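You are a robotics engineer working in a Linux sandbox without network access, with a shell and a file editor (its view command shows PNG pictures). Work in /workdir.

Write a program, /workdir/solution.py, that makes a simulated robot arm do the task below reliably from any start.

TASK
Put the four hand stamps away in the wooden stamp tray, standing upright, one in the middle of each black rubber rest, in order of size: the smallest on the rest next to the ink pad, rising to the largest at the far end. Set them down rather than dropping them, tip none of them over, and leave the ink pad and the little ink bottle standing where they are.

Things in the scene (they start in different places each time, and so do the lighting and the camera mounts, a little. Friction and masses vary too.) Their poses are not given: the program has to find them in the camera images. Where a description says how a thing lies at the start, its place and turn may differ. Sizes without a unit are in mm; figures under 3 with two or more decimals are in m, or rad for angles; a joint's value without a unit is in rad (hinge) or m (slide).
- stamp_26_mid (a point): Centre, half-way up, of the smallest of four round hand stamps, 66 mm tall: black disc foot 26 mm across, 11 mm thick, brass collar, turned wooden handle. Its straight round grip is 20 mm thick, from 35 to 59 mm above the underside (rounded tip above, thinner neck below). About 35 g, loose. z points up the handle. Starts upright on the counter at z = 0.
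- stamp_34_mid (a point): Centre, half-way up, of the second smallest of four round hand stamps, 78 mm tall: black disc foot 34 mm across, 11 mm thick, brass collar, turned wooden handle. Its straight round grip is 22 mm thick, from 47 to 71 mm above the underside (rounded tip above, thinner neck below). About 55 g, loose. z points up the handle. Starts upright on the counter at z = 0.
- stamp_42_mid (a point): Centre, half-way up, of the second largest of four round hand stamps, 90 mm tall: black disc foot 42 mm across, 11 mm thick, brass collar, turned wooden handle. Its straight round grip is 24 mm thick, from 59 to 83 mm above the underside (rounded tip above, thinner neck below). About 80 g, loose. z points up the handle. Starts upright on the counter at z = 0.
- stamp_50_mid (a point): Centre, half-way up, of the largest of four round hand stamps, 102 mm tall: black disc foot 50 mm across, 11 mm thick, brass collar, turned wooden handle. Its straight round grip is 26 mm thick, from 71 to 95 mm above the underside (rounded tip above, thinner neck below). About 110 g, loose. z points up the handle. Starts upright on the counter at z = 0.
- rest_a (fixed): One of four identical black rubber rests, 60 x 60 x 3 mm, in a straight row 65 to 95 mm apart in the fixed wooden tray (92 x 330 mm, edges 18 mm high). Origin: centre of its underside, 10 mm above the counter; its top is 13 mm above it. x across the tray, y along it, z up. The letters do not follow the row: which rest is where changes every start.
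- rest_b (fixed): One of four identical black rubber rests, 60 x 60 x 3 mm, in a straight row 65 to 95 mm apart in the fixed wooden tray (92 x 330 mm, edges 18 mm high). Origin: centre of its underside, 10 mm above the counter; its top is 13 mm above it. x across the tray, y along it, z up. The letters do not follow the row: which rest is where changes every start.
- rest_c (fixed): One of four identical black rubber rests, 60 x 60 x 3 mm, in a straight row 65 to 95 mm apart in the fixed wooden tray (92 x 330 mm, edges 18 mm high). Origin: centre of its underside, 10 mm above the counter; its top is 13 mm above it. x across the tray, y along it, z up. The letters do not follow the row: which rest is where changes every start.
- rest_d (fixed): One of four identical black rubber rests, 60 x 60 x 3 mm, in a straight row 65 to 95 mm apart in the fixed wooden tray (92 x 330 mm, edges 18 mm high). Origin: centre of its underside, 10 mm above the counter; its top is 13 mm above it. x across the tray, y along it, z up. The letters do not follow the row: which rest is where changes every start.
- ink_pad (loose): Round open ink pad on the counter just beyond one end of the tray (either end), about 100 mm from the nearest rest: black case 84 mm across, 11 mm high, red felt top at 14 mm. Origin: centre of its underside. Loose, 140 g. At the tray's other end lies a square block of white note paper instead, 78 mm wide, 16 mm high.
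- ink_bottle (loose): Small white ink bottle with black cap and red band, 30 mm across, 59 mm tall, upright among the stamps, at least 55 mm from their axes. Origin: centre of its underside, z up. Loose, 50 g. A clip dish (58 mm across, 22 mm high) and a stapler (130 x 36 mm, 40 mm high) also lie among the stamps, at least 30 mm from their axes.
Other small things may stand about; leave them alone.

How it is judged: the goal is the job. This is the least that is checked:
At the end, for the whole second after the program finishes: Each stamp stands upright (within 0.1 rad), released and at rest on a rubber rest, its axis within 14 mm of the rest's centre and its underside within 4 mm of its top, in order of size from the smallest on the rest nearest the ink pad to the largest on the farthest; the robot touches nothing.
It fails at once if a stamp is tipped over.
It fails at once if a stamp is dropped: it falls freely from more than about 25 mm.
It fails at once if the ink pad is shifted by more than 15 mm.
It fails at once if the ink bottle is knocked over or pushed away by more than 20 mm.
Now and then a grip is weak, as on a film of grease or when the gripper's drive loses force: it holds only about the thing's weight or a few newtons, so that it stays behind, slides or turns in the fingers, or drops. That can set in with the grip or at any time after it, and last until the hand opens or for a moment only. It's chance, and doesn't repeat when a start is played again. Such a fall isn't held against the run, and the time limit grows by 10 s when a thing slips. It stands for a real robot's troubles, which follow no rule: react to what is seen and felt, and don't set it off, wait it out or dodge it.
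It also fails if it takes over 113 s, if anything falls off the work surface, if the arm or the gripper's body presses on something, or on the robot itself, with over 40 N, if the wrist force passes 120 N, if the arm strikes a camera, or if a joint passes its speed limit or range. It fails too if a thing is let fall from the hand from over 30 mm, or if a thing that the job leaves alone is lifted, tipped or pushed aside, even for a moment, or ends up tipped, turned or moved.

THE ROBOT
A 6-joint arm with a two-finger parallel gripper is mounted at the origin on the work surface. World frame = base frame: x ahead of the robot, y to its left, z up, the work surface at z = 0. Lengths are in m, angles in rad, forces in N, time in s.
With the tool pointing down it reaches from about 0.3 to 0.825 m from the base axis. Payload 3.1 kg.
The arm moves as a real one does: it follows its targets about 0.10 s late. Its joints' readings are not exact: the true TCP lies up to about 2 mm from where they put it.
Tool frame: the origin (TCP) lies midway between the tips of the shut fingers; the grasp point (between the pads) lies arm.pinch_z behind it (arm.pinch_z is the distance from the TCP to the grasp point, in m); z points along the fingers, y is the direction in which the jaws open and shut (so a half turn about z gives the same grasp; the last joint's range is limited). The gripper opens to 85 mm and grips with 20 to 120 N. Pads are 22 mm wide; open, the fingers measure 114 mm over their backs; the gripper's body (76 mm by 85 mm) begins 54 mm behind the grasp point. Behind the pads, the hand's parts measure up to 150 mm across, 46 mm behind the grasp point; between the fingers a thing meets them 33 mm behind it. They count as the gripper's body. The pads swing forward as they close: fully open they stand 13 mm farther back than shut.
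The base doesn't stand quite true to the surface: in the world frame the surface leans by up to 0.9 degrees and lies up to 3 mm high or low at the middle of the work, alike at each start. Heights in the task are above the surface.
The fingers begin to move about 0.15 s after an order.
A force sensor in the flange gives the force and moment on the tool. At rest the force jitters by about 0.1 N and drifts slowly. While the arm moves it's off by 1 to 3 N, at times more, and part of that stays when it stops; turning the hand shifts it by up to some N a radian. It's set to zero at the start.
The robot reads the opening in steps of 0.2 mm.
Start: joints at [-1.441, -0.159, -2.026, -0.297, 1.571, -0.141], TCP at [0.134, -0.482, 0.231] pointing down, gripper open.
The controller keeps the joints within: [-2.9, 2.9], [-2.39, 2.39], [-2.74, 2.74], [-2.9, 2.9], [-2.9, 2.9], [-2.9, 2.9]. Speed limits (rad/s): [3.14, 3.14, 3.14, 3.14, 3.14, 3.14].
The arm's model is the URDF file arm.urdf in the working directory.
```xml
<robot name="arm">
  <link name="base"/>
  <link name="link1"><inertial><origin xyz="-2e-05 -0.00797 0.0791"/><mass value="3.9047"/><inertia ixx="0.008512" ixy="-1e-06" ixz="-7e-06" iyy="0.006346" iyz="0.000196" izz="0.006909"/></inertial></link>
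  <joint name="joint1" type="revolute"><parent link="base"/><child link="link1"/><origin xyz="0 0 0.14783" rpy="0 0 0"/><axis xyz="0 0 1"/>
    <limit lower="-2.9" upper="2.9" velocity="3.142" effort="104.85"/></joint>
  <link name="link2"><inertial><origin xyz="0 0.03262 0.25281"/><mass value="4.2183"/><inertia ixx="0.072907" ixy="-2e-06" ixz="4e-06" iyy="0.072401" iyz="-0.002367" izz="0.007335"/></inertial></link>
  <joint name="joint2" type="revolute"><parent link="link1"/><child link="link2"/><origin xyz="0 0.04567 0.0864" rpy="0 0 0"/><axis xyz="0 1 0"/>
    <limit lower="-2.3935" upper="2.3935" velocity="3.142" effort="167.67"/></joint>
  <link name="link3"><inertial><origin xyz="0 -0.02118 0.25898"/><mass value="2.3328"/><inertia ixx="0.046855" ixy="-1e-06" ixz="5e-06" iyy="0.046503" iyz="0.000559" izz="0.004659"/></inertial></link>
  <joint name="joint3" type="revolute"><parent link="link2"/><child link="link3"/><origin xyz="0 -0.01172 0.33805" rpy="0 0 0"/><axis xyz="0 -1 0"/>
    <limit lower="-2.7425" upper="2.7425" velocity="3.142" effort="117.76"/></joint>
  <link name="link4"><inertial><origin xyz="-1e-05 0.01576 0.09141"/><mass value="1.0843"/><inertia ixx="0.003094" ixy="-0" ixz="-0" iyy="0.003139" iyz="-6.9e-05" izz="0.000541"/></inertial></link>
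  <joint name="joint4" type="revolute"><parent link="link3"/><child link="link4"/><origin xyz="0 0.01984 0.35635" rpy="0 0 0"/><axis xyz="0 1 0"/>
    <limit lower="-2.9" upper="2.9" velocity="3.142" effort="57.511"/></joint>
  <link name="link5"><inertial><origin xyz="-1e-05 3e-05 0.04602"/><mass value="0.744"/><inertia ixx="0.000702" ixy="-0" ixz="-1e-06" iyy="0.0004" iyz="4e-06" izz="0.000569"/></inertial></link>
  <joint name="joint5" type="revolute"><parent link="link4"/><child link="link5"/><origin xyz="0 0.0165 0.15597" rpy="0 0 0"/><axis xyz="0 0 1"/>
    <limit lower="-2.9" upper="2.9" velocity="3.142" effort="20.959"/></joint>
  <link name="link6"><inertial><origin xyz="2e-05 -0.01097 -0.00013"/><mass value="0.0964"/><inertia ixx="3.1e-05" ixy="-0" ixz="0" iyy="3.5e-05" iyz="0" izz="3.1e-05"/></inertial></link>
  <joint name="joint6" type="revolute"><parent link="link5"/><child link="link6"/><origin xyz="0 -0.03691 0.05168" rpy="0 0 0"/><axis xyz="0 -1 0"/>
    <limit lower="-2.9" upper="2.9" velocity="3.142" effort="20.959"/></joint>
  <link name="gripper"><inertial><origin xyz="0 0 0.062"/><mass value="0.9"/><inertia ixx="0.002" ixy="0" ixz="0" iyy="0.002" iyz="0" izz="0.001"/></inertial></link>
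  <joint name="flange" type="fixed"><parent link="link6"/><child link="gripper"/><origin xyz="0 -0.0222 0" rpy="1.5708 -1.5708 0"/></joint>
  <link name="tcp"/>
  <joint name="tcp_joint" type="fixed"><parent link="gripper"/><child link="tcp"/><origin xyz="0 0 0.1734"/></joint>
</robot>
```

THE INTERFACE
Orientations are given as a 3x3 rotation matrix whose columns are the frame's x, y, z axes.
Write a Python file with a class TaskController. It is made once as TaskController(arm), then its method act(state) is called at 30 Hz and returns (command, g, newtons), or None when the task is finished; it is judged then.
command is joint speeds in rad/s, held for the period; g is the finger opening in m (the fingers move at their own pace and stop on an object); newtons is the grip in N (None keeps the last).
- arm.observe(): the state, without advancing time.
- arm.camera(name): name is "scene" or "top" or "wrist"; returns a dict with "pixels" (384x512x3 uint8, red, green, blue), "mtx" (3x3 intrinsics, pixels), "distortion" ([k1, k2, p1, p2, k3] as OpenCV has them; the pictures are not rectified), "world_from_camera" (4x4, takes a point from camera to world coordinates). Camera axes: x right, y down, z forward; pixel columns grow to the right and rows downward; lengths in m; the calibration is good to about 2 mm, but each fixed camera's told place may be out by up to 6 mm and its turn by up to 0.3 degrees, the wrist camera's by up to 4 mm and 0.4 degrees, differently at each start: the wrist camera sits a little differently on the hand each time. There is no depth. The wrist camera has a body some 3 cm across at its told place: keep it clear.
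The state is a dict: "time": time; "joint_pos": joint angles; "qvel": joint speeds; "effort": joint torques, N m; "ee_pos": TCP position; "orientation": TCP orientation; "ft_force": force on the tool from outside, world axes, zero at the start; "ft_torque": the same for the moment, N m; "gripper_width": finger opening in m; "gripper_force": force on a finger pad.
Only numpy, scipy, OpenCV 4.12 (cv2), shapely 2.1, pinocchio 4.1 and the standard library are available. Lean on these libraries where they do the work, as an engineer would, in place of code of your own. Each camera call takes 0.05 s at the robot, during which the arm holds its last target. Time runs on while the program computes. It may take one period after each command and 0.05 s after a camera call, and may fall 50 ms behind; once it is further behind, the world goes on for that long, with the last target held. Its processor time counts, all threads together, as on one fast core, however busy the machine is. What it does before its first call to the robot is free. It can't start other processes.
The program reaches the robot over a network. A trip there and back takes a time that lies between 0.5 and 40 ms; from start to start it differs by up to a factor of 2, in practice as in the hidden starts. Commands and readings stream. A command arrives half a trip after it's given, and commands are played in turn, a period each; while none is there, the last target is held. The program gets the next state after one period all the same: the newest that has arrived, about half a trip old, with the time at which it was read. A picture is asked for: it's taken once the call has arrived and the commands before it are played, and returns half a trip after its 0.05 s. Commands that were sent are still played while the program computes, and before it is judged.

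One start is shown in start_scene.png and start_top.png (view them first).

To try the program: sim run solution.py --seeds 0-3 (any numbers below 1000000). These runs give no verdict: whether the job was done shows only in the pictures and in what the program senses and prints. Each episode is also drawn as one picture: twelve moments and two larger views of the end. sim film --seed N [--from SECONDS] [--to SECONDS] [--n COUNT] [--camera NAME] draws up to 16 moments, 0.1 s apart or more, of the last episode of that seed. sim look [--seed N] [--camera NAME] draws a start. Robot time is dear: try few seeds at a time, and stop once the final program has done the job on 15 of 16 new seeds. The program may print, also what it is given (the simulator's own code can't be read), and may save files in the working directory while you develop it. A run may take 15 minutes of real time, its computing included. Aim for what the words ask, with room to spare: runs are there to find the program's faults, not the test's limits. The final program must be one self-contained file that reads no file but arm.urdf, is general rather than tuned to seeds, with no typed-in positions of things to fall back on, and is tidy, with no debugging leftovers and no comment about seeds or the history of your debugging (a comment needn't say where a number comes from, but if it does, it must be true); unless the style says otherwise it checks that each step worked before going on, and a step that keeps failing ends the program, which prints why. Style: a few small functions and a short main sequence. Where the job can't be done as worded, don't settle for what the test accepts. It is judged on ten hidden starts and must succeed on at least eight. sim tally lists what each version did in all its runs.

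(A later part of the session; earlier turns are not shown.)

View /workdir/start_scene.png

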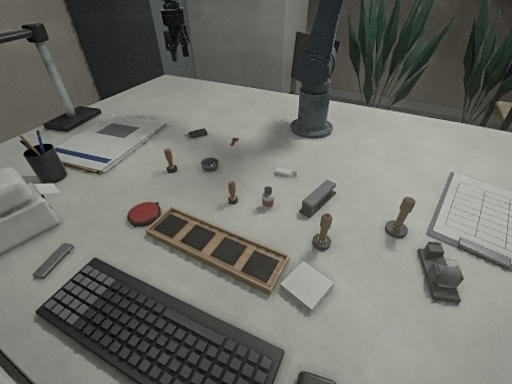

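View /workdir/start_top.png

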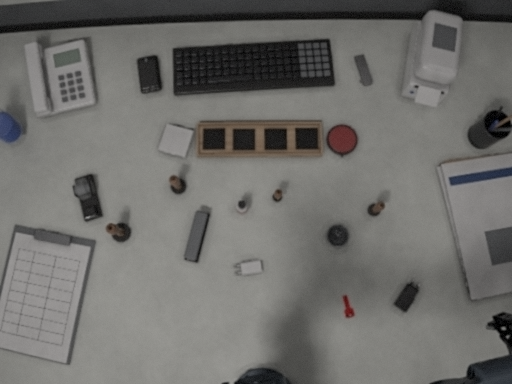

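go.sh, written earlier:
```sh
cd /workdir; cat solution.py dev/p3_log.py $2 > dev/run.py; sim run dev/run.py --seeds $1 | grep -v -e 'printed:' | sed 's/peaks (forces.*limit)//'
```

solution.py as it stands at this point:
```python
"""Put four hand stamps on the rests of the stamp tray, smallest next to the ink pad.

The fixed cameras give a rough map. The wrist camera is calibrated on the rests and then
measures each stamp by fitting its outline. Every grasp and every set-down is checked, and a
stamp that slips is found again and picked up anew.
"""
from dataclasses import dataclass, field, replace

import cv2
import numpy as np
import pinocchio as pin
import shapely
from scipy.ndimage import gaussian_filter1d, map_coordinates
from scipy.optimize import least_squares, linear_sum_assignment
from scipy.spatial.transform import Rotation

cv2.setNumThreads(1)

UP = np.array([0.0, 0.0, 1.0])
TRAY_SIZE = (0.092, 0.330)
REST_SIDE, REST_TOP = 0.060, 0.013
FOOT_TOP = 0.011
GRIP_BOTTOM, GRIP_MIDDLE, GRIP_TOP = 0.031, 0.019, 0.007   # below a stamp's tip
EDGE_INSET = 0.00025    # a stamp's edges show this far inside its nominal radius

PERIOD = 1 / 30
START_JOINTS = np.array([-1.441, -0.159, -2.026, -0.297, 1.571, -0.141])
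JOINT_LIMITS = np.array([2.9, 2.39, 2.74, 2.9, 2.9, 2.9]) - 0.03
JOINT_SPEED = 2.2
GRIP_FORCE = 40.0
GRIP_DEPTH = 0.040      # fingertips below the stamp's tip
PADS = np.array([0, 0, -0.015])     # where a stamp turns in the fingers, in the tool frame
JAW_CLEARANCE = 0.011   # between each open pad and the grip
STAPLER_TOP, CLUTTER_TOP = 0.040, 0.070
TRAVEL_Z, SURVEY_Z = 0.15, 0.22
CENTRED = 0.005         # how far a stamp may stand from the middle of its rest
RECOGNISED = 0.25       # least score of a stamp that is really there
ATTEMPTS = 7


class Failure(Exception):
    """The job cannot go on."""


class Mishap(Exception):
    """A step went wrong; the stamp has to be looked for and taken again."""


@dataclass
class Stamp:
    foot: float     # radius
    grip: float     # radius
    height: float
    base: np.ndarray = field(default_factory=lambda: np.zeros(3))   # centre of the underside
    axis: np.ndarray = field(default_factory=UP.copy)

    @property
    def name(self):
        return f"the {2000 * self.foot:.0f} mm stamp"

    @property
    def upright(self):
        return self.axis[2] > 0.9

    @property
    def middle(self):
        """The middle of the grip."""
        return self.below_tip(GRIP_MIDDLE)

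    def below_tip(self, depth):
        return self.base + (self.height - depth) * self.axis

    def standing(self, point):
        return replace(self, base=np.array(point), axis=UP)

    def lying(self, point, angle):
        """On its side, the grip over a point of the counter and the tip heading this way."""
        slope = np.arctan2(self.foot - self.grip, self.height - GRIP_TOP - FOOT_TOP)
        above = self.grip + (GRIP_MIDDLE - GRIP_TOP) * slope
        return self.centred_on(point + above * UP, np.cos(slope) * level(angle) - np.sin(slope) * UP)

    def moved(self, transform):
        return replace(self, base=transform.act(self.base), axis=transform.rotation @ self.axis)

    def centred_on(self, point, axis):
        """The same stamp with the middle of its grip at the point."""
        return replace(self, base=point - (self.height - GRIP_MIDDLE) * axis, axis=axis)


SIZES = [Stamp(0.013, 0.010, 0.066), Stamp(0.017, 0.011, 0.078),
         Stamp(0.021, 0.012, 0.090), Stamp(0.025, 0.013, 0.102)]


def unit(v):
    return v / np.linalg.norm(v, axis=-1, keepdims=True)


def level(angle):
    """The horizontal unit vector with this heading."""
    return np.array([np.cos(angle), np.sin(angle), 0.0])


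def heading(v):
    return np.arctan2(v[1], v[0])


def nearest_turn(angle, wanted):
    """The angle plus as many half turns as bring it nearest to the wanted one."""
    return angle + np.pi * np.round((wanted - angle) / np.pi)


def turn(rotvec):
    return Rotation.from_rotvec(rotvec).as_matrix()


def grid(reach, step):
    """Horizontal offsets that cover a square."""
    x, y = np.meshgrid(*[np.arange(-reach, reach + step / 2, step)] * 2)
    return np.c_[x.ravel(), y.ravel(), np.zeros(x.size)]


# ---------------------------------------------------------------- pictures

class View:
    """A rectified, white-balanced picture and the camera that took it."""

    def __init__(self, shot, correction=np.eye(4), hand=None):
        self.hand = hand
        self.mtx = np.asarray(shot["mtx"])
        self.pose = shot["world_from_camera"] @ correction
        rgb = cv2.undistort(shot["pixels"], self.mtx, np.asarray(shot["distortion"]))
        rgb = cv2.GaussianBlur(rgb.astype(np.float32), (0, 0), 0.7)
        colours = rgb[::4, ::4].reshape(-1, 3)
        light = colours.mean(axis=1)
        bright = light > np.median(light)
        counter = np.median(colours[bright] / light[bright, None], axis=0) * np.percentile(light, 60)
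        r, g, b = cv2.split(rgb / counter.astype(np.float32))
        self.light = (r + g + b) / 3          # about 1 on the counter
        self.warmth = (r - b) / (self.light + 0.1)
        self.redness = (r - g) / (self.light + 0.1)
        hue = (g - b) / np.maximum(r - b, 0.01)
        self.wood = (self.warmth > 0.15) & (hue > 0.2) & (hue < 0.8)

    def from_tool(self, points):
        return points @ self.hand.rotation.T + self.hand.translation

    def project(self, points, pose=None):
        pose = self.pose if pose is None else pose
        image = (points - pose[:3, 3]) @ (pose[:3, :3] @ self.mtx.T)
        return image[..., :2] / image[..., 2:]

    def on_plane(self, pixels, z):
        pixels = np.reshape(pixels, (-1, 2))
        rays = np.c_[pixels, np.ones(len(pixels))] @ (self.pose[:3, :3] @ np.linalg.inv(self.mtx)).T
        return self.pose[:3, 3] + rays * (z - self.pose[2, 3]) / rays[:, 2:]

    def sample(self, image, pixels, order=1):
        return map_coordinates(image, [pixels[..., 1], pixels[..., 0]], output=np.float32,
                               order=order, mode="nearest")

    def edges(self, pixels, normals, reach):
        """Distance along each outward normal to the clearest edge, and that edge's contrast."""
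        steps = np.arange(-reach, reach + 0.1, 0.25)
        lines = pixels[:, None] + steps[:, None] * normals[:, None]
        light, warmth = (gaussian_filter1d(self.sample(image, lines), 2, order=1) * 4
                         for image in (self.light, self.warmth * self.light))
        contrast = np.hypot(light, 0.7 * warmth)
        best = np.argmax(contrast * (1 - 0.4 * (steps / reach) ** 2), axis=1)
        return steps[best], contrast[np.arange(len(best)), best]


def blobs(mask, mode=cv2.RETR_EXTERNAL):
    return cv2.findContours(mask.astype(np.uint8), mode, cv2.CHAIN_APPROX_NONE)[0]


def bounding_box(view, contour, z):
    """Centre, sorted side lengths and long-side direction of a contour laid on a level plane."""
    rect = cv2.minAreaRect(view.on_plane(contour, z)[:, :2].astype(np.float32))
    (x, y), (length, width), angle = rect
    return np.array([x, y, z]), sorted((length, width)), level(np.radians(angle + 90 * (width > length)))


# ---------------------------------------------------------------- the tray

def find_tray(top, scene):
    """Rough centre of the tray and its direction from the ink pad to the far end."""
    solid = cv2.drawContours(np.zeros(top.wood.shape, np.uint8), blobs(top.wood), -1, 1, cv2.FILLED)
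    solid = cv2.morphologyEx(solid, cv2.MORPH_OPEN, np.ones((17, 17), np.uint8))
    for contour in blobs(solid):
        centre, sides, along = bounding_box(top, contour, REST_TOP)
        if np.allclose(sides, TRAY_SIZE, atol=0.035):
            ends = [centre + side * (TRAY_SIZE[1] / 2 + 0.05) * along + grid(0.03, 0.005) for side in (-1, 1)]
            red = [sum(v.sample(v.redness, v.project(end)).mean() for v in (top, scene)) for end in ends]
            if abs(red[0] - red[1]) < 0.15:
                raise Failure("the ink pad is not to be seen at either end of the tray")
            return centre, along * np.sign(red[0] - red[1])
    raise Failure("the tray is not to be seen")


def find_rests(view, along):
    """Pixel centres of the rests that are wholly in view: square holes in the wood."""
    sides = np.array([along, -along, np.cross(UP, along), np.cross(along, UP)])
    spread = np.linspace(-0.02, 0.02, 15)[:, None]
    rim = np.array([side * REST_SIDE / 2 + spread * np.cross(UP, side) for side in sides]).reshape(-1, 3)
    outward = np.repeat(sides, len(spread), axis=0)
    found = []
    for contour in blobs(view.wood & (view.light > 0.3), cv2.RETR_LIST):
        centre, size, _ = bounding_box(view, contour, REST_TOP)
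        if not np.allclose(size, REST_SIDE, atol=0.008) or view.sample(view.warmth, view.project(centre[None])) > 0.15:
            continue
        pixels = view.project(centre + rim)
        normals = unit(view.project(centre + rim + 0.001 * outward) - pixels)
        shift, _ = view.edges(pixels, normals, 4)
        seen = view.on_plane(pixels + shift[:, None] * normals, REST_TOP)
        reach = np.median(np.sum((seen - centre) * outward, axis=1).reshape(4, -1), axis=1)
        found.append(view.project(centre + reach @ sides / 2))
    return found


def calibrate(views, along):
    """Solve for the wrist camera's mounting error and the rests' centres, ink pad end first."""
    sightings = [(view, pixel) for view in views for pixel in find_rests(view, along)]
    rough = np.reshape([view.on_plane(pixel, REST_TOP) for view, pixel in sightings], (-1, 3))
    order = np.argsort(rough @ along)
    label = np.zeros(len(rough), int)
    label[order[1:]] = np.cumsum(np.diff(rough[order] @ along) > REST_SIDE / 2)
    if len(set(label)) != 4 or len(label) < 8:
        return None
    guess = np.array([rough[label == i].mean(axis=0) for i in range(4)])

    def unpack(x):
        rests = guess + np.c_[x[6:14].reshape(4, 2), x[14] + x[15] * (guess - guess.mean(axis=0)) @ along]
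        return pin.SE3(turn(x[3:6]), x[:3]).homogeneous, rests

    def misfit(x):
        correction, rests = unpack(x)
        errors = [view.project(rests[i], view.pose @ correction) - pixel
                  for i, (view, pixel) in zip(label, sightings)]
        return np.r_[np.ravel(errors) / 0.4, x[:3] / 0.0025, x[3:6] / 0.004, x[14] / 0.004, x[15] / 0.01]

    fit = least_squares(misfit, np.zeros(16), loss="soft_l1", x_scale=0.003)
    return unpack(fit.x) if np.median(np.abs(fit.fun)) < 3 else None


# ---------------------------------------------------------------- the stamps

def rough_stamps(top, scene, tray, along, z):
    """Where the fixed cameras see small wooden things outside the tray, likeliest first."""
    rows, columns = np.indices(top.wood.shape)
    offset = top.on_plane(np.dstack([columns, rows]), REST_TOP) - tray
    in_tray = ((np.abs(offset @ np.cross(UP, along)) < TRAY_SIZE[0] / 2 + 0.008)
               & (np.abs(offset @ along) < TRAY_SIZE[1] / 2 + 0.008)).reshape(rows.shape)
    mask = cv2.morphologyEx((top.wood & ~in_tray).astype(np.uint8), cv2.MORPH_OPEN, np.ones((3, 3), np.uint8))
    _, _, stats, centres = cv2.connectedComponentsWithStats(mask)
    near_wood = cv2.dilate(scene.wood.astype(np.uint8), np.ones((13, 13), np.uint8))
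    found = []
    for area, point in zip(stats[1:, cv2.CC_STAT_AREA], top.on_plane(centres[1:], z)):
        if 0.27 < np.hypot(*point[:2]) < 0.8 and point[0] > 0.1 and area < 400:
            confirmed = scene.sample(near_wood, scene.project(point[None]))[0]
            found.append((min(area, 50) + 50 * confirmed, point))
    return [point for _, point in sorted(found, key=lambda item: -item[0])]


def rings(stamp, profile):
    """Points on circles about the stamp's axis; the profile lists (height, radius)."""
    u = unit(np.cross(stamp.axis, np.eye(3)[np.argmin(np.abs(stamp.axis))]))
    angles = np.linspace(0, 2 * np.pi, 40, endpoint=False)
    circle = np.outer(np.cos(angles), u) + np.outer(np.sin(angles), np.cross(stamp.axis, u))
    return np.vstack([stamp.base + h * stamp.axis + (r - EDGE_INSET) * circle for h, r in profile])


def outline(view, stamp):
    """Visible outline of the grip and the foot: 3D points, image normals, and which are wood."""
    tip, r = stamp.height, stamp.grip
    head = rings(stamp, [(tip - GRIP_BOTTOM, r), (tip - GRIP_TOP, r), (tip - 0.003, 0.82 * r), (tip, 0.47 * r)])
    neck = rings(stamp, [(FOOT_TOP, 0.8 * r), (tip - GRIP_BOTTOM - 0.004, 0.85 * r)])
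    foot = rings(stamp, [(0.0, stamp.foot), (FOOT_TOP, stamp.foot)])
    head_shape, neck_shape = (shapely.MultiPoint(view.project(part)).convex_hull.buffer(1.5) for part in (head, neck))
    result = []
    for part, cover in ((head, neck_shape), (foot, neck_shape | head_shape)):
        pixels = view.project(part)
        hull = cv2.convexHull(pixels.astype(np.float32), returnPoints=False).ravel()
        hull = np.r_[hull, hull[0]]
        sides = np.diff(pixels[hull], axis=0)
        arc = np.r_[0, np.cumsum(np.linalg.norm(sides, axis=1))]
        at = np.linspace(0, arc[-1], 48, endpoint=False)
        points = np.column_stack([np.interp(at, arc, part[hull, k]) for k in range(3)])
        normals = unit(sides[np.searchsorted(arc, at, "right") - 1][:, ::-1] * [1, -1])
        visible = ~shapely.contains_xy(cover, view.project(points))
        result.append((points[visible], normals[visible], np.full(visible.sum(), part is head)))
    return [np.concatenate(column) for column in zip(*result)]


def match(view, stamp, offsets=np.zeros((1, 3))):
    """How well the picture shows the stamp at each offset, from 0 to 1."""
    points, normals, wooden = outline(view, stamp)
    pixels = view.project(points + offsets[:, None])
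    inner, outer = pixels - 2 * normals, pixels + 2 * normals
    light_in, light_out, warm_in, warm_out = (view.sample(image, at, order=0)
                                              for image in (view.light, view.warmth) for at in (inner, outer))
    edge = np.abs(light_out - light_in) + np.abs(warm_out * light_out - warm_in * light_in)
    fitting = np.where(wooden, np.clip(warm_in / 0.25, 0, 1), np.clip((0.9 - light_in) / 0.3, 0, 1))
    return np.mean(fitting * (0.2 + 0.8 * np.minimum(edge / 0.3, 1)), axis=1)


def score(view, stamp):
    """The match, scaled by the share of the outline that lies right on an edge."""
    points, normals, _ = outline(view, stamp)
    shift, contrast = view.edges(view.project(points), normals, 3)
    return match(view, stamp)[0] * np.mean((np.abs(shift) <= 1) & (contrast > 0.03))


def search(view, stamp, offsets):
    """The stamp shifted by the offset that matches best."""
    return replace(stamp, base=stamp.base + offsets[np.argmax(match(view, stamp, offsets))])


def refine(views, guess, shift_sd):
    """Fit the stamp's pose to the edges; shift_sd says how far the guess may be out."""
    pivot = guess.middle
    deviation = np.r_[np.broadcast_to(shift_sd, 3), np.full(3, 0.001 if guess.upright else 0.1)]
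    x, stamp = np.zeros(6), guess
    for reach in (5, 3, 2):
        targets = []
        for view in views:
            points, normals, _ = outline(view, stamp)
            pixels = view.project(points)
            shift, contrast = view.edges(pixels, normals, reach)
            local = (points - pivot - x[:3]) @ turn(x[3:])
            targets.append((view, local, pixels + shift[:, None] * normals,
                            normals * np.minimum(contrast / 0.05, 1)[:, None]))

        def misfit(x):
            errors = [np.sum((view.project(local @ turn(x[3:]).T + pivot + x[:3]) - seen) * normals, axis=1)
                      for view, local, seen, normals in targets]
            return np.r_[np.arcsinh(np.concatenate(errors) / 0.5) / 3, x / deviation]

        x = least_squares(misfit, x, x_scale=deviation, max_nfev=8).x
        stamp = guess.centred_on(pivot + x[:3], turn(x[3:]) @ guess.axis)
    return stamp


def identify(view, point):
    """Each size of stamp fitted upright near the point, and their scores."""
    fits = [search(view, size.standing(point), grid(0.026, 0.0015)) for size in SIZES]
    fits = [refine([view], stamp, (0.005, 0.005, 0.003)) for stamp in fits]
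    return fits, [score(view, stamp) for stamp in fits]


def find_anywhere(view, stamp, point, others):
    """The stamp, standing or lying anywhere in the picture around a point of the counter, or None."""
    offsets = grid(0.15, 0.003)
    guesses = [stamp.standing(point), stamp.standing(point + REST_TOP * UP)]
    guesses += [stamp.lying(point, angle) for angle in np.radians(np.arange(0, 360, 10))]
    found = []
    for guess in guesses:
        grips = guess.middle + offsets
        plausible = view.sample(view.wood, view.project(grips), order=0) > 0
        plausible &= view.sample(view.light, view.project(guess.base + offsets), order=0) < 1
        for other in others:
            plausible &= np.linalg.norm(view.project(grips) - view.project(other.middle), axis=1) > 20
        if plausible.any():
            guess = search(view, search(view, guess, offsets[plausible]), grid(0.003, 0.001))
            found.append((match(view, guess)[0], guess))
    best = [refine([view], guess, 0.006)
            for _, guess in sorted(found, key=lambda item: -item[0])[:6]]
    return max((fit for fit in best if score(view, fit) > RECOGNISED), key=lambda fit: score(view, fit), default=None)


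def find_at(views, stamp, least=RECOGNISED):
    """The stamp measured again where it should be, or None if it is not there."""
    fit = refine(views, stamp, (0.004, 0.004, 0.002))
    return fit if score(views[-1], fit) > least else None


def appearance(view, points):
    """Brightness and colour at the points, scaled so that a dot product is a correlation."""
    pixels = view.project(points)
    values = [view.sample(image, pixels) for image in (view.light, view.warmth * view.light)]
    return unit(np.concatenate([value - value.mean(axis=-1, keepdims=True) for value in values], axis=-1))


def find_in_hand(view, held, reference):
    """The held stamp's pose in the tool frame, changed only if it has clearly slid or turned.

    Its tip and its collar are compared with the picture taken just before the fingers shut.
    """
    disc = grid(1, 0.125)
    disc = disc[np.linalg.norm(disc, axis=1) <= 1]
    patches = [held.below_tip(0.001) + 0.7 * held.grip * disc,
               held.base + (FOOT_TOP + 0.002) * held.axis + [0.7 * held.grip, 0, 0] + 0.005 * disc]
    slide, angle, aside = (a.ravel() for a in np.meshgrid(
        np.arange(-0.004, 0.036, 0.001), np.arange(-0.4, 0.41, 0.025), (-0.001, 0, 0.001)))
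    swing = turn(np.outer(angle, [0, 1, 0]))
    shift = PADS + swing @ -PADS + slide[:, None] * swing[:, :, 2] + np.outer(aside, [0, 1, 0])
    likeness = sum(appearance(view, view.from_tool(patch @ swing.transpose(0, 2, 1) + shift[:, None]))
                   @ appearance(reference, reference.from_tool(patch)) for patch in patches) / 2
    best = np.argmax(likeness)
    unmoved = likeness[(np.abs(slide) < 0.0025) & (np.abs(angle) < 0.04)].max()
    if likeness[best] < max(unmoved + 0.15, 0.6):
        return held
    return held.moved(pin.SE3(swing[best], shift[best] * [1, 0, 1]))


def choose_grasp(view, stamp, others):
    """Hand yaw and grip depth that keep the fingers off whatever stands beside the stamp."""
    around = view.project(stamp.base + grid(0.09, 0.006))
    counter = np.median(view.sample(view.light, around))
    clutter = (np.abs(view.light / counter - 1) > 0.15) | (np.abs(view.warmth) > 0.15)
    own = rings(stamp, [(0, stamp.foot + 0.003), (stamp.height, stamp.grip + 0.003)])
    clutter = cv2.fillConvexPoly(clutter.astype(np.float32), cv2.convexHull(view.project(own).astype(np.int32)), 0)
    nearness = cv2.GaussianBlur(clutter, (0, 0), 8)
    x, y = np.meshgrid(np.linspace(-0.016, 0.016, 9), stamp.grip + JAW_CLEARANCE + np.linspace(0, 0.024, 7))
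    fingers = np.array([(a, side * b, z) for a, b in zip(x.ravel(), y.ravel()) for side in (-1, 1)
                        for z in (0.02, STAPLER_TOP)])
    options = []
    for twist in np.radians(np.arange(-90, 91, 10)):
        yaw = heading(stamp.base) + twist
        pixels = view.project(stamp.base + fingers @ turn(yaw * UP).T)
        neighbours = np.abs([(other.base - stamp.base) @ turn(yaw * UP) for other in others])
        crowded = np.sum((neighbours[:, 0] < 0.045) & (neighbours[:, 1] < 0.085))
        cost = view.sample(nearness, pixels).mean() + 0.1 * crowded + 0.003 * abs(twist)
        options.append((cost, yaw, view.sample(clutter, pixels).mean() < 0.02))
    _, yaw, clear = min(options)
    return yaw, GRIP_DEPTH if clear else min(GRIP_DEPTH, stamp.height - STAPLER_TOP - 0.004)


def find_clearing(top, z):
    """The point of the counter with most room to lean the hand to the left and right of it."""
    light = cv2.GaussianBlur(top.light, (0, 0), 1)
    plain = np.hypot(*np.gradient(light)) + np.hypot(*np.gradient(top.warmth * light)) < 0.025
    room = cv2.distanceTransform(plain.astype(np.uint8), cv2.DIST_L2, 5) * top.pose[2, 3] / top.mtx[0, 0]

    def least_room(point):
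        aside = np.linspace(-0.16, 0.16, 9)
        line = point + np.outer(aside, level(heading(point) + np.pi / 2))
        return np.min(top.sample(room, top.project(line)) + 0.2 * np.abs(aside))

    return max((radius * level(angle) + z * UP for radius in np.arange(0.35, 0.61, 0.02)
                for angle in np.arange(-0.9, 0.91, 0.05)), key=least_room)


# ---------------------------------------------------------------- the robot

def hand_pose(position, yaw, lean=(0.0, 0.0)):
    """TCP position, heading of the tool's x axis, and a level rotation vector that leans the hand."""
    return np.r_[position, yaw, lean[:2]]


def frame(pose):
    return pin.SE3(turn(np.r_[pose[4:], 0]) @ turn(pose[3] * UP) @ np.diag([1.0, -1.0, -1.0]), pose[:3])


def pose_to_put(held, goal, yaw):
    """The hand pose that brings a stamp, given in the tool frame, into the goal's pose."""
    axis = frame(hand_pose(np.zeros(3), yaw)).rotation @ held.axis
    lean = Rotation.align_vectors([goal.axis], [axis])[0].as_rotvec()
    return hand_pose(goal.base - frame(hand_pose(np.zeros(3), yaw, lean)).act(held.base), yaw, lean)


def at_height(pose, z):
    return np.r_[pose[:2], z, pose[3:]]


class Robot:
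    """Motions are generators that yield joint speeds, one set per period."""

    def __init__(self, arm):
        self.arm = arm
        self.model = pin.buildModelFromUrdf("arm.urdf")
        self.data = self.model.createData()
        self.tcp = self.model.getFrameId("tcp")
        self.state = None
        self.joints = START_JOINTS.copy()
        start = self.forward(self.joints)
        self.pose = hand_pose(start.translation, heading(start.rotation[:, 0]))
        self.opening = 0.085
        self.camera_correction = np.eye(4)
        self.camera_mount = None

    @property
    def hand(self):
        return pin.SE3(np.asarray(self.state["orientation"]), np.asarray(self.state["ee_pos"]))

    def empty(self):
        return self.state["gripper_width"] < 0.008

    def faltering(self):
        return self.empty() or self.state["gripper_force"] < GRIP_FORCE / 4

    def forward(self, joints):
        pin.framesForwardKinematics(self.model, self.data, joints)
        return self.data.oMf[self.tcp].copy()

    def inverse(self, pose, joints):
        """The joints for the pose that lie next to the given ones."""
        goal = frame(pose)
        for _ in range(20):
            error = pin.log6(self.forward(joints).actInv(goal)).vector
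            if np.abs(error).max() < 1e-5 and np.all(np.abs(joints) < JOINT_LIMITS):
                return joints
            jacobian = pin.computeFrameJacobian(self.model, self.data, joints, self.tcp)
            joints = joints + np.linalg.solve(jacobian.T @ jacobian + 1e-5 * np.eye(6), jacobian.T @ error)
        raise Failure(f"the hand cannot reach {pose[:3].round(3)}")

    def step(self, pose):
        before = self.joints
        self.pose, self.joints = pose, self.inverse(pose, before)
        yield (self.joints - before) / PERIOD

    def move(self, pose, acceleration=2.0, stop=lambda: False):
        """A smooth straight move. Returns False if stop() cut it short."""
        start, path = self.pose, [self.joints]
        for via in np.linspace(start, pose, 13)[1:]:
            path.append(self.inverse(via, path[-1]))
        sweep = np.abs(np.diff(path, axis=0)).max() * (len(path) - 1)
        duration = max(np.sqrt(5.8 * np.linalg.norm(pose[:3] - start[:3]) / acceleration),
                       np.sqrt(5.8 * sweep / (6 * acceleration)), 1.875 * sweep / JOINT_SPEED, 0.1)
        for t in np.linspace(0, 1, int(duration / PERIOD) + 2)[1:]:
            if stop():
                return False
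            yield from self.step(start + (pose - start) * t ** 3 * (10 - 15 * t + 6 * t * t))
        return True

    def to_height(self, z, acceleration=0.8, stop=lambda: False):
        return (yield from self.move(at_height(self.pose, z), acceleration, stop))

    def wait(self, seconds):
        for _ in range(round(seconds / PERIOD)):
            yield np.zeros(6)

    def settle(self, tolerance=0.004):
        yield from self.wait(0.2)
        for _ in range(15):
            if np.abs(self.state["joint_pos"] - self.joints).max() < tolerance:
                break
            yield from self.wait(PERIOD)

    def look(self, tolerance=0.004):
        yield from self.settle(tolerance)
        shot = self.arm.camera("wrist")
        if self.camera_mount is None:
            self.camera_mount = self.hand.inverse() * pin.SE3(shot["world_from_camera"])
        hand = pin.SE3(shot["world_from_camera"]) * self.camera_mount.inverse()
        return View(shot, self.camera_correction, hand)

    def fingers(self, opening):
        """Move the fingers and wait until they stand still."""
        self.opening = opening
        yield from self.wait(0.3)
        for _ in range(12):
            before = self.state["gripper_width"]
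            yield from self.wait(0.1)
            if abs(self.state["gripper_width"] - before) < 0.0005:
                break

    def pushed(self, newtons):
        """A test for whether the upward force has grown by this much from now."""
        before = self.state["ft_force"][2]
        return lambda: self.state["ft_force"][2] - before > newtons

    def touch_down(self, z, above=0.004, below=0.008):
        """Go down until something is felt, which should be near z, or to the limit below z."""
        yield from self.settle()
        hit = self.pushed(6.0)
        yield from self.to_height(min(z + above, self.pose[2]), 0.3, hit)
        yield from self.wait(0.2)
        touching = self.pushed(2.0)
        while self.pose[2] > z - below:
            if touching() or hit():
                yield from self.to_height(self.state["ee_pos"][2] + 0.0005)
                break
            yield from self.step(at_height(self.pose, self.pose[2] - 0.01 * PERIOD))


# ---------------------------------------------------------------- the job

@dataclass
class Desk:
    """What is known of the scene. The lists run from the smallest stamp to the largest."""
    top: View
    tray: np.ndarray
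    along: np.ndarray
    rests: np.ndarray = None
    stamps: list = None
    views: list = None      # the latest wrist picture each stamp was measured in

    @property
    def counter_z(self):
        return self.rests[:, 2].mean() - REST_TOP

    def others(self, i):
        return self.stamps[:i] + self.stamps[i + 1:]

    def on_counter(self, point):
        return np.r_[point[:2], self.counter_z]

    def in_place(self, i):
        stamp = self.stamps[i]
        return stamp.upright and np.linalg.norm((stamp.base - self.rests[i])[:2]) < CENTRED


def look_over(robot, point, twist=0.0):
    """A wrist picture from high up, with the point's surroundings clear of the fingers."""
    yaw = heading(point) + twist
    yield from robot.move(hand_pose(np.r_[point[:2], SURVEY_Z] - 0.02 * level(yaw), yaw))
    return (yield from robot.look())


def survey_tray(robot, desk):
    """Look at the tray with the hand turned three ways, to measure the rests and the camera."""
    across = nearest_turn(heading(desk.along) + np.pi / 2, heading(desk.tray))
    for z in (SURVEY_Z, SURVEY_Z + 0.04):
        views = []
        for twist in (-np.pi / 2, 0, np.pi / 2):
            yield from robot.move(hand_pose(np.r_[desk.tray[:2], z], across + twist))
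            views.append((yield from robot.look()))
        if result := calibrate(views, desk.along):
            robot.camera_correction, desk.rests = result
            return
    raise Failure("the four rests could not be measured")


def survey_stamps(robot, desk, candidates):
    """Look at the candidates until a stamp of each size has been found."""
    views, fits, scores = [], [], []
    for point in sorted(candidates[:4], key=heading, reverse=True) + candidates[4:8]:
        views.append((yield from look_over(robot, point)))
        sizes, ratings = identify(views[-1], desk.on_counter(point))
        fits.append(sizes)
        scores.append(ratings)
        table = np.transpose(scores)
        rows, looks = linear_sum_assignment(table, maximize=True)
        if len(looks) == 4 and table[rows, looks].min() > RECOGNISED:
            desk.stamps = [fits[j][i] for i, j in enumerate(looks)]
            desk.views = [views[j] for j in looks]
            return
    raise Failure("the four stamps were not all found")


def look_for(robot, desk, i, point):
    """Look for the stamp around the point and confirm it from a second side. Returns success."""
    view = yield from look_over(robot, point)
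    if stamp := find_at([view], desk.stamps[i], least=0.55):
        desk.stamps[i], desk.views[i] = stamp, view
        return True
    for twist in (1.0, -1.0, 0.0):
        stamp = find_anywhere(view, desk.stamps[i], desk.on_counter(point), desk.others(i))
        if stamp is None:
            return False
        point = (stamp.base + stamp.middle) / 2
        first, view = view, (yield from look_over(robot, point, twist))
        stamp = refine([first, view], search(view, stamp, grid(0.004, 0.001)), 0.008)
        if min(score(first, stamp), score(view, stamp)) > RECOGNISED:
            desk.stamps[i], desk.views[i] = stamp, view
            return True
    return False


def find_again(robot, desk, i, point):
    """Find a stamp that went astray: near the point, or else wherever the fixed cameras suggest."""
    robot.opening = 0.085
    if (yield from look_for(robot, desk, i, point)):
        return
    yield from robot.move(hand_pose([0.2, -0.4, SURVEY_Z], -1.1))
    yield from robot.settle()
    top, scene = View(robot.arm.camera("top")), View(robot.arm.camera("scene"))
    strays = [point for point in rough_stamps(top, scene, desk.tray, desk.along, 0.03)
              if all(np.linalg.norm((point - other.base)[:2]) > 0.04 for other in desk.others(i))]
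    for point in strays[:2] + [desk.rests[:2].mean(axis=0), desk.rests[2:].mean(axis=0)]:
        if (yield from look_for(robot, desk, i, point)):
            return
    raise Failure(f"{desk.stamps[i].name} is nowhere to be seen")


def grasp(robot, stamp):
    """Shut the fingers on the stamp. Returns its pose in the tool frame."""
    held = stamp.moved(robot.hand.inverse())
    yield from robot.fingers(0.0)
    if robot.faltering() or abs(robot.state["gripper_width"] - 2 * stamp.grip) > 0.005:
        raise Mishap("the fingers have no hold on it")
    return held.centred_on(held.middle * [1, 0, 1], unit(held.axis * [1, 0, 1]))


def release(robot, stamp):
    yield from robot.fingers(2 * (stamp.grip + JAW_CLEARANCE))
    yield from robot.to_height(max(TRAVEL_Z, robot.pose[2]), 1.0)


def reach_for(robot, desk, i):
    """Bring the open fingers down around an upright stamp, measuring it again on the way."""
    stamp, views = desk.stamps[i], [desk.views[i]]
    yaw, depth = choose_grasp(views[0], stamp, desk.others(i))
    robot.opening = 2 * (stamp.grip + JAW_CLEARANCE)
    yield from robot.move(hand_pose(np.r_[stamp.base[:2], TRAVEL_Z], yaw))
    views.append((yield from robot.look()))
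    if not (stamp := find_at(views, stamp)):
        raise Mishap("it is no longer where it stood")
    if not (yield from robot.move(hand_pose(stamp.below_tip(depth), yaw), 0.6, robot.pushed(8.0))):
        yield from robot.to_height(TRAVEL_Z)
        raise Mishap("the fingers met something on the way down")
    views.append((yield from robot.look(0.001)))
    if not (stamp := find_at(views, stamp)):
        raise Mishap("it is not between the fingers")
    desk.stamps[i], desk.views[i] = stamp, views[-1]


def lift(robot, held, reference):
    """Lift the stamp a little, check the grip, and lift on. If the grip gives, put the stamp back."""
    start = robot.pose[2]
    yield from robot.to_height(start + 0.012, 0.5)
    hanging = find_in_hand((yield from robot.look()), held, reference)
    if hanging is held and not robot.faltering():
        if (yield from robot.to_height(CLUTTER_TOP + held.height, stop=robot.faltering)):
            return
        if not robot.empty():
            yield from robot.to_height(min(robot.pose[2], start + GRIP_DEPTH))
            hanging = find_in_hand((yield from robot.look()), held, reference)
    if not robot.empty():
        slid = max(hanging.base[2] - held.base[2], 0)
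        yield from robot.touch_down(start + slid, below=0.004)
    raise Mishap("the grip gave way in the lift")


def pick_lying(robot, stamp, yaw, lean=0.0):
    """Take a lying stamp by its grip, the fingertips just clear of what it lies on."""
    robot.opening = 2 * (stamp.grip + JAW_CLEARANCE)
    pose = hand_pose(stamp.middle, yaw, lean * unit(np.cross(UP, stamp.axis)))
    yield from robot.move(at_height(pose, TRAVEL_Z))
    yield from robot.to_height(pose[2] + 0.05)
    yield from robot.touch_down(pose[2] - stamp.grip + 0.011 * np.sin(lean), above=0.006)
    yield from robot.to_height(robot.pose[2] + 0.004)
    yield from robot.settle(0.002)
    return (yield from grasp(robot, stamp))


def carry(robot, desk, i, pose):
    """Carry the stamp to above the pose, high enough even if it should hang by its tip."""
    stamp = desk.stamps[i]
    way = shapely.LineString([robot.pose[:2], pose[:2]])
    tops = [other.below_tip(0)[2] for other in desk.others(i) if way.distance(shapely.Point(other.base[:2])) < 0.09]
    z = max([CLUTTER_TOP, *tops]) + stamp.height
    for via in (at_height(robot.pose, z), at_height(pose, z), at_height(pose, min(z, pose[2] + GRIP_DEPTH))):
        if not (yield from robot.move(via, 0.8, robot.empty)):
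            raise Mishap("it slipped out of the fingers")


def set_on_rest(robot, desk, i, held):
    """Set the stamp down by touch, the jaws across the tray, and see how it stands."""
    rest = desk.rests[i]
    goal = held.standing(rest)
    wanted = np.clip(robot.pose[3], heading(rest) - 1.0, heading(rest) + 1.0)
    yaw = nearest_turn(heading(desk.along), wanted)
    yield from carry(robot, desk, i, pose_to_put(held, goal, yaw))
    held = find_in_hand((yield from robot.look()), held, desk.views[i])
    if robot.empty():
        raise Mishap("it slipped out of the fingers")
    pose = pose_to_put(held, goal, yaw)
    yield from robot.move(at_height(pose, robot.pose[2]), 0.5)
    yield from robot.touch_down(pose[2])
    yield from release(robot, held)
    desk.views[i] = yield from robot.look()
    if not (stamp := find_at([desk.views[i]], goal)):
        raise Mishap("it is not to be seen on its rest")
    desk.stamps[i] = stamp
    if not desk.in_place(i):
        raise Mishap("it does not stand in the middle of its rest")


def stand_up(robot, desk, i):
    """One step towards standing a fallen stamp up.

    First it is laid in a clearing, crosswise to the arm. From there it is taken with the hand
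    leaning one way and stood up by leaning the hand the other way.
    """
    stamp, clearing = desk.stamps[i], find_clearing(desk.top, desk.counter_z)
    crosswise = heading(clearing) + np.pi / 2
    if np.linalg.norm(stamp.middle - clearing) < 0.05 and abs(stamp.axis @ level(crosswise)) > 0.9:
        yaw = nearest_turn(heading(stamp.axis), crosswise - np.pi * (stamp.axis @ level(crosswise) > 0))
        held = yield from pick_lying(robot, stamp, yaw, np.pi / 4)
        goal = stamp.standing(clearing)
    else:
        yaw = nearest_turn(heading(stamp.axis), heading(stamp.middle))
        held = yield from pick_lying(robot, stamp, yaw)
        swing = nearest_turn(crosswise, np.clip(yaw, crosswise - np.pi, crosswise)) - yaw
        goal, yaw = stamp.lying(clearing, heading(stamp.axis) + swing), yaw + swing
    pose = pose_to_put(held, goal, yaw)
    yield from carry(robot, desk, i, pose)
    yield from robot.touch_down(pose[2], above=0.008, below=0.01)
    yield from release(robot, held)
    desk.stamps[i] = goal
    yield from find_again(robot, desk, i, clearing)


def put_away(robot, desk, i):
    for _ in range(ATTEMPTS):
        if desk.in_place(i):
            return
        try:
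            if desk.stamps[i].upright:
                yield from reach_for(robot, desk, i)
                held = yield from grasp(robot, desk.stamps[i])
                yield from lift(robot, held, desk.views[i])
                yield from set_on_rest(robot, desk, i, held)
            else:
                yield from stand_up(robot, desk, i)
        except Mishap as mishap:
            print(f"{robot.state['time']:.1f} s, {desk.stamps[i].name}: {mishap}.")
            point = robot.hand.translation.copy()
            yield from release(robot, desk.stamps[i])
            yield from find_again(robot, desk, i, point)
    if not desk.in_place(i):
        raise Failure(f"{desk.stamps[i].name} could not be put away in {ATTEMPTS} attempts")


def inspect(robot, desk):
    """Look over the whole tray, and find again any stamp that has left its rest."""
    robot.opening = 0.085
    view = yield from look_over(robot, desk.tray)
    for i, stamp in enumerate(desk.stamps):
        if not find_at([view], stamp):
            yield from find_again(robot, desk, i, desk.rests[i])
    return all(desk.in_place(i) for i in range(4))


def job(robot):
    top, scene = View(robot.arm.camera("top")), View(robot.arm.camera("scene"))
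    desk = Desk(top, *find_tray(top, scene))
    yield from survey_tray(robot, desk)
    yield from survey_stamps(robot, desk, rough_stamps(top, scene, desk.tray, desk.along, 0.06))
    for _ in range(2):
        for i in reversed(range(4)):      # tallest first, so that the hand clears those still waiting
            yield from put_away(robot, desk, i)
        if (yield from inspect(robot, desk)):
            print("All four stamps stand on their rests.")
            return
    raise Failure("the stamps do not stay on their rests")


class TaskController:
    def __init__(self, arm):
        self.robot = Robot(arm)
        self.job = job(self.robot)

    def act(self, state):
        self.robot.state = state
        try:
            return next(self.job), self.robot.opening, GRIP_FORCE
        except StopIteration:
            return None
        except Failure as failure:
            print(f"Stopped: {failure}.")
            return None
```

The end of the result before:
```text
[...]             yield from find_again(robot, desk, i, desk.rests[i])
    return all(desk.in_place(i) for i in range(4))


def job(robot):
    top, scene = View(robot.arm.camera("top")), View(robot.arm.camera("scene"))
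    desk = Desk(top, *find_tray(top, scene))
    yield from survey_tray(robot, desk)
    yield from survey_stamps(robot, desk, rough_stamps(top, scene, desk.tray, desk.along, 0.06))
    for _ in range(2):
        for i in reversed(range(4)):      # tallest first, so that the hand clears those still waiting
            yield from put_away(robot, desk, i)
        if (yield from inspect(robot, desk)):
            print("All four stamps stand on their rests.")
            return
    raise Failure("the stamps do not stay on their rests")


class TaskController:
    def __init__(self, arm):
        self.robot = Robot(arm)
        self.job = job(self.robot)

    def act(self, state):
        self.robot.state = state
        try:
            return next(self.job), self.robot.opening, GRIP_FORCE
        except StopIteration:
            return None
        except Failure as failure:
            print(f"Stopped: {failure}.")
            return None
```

```bash
cd /workdir; python - <<'E'
s=open('solution.py').read()
a="        if len(looks) == 4 and table[rows, looks].min() > RECOGNISED:\n"
assert a in s
s=s.replace(a,"        if np.array_equal(table.argmax(axis=0)[looks], range(4)) and table[rows, looks].min() > 0.45:\n")
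open('solution.py','w').write(s)
E
sh dev/go.sh 4-9
```

```text
seed 4: ran (73.05 s, 1.6 s of it while the program computed)
  : {'wrist_N': 9.62, 'joint_speed': 0.69}
      INHAND the 50 mm stamp [ 0.2  0.  60.8] -> [ 2.4  0.  72.8] [-0.03  0.   -1.  ]
    14.7 s, the 50 mm stamp: the grip gave way in the lift.
      INHAND the 50 mm stamp [ 0.1  0.  60.9] -> [ 2.4  0.  73.8] [-0.03  0.   -1.  ]
    21.0 s, the 50 mm stamp: the grip gave way in the lift.
    All four stamps stand on their rests.
    log data/r_218907495.pkl t=71.6
    id[83 20] id[83 40] id[82 43] id[78 36] G50:0.4/0.70 H50:0.5/0.51 P50:1.0/0.79 G50:0.4/0.72 H50:0.4/0.54 P50:0.9/0.82 G50:0.4/0.71 H50:0.5/0.52 P50:0.3/0.55 G42:0.6/0.70 H42:0.5/0.50 P42:1.6/0.40 G34:0.4/0.76 H34:0.6/0.42 P34:1.5/0.50 G26:0.7/0.79 H26:0.9/0.69 P26:1.2/0.51 P26:1.0/0.43 P34:1.0/0.54 P42:2.3/0.59 P50:1.4/0.46
    weak force samples 94
seed 5: ran (59.53 s, 1.29 s of it while the program computed)
  : {'wrist_N': 10.39, 'joint_speed': 0.69}
    All four stamps stand on their rests.
    log data/r_218882943.pkl t=58.1
    id[86 45] id[87 36] id[87 27] id[75 46] G50:0.1/0.72 H50:0.1/0.57 P50:0.9/0.61 G42:0.8/0.76 H42:0.2/0.75 P42:0.6/0.42 G34:0.2/0.74 H34:0.3/0.76 P34:0.3/0.45 G26:0.3/0.84 H26:0.5/0.66 P26:2.3/0.42 P26:3.3/0.50 P34:2.1/0.48 P42:1.4/0.58 P50:1.5/0.52
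    weak force samples 2
seed 6: ran (61.0 s, 1.54 s of it while the program computed)
  : {'wrist_N': 12.45, 'joint_speed': 0.69}
    All four stamps stand on their rests.
    log data/r_218882768.pkl t=59.5
    id[85 28] id[89 27] id[89 37] id[78 27] G50:0.7/0.86 H50:0.6/0.80 P50:2.1/0.51 G42:0.8/0.86 H42:0.7/0.67 P42:2.7/0.61 G34:0.4/0.78 H34:0.7/0.50 P34:1.2/0.48 G26:0.5/0.93 H26:1.0/0.61 P26:0.7/0.46 P26:0.7/0.52 P34:2.0/0.74 P42:3.3/0.43 P50:2.8/0.47
    weak force samples 6
seed 7: ran (61.51 s, 1.56 s of it while the program computed)
  : {'wrist_N': 10.9, 'joint_speed': 0.68}
    All four stamps stand on their rests.
    log data/r_218886899.pkl t=60.0
    id[88 43] id[84 11] id[94 42] id[74 44] G50:0.5/0.89 H50:0.3/0.77 P50:0.2/0.54 G42:0.6/0.80 H42:0.1/0.57 P42:0.4/0.57 G34:0.3/0.85 H34:0.3/0.66 P34:0.7/0.50 G26:0.5/0.84 H26:0.6/0.68 P26:1.2/0.51 P26:0.6/0.46 P34:0.8/0.66 P42:1.0/0.60 P50:1.1/0.39
    weak force samples 6
seed 8: ran (75.29 s, 1.87 s of it while the program computed)
  : {'wrist_N': 7.59, 'joint_speed': 0.68}
      INHAND the 50 mm stamp [-0.  -0.  60.9] -> [ 2.2  0.  72.9] [-0.03  0.   -1.  ]
    15.9 s, the 50 mm stamp: the grip gave way in the lift.
    46.4 s, the 34 mm stamp: the grip gave way in the lift.
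    All four stamps stand on their rests.
    log data/r_218974435.pkl t=73.8
    id[86 36] id[87 39] id[88 10] id[81 37] G50:0.6/0.84 H50:0.3/0.75 P50:0.3/0.88 G50:0.0/0.85 H50:0.2/0.72 P50:1.9/0.56 G42:0.3/0.75 H42:0.2/0.59 P42:2.7/0.57 G34:0.4/0.74 H34:0.2/0.62 P34:0.8/0.87 G34:0.4/0.72 H34:0.2/0.63 P34:0.4/0.68 G26:0.3/0.83 H26:0.3/0.69 P26:0.5/0.54 P26:1.1/0.41 P34:1.1/0.58 P42:2.4/0.69 P50:0.6/0.71
    weak force samples 121
seed 9: ran (66.55 s, 1.62 s of it while the program computed)
  : {'wrist_N': 4.75, 'joint_speed': 0.69}
      INHAND the 26 mm stamp [-0.1  0.  24.1] -> [-0.1  0.  35.1] [ 0.  0. -1.]
    49.8 s, the 26 mm stamp: the grip gave way in the lift.
    All four stamps stand on their rests.
    log data/r_218958818.pkl t=65.1
    id[73 32] id[70 16] id[75 30] id[74 43] G50:0.2/0.70 H50:0.1/0.67 P50:2.0/0.37 G42:0.5/0.71 H42:0.3/0.51 P42:0.4/0.35 G34:0.3/0.64 H34:0.2/0.65 P34:1.1/0.32 G26:0.3/0.65 H26:0.2/0.66 P26:1.0/0.70 G26:0.4/0.62 H26:0.2/0.65 P26:1.3/0.37 P26:1.0/0.39 P34:2.2/0.27 P42:2.4/0.45 P50:3.2/0.44
    weak force samples 60
seed 4 drawn, picture: /workdir/pics/film_19_4.png
seed 5 drawn, picture: /workdir/pics/film_19_5.png
seed 6 drawn, picture: /workdir/pics/film_19_6.png
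seed 7 drawn, picture: /workdir/pics/film_19_7.png
seed 8 drawn, picture: /workdir/pics/film_19_8.png
seed 9 drawn, picture: /workdir/pics/film_19_9.png
6 run
```

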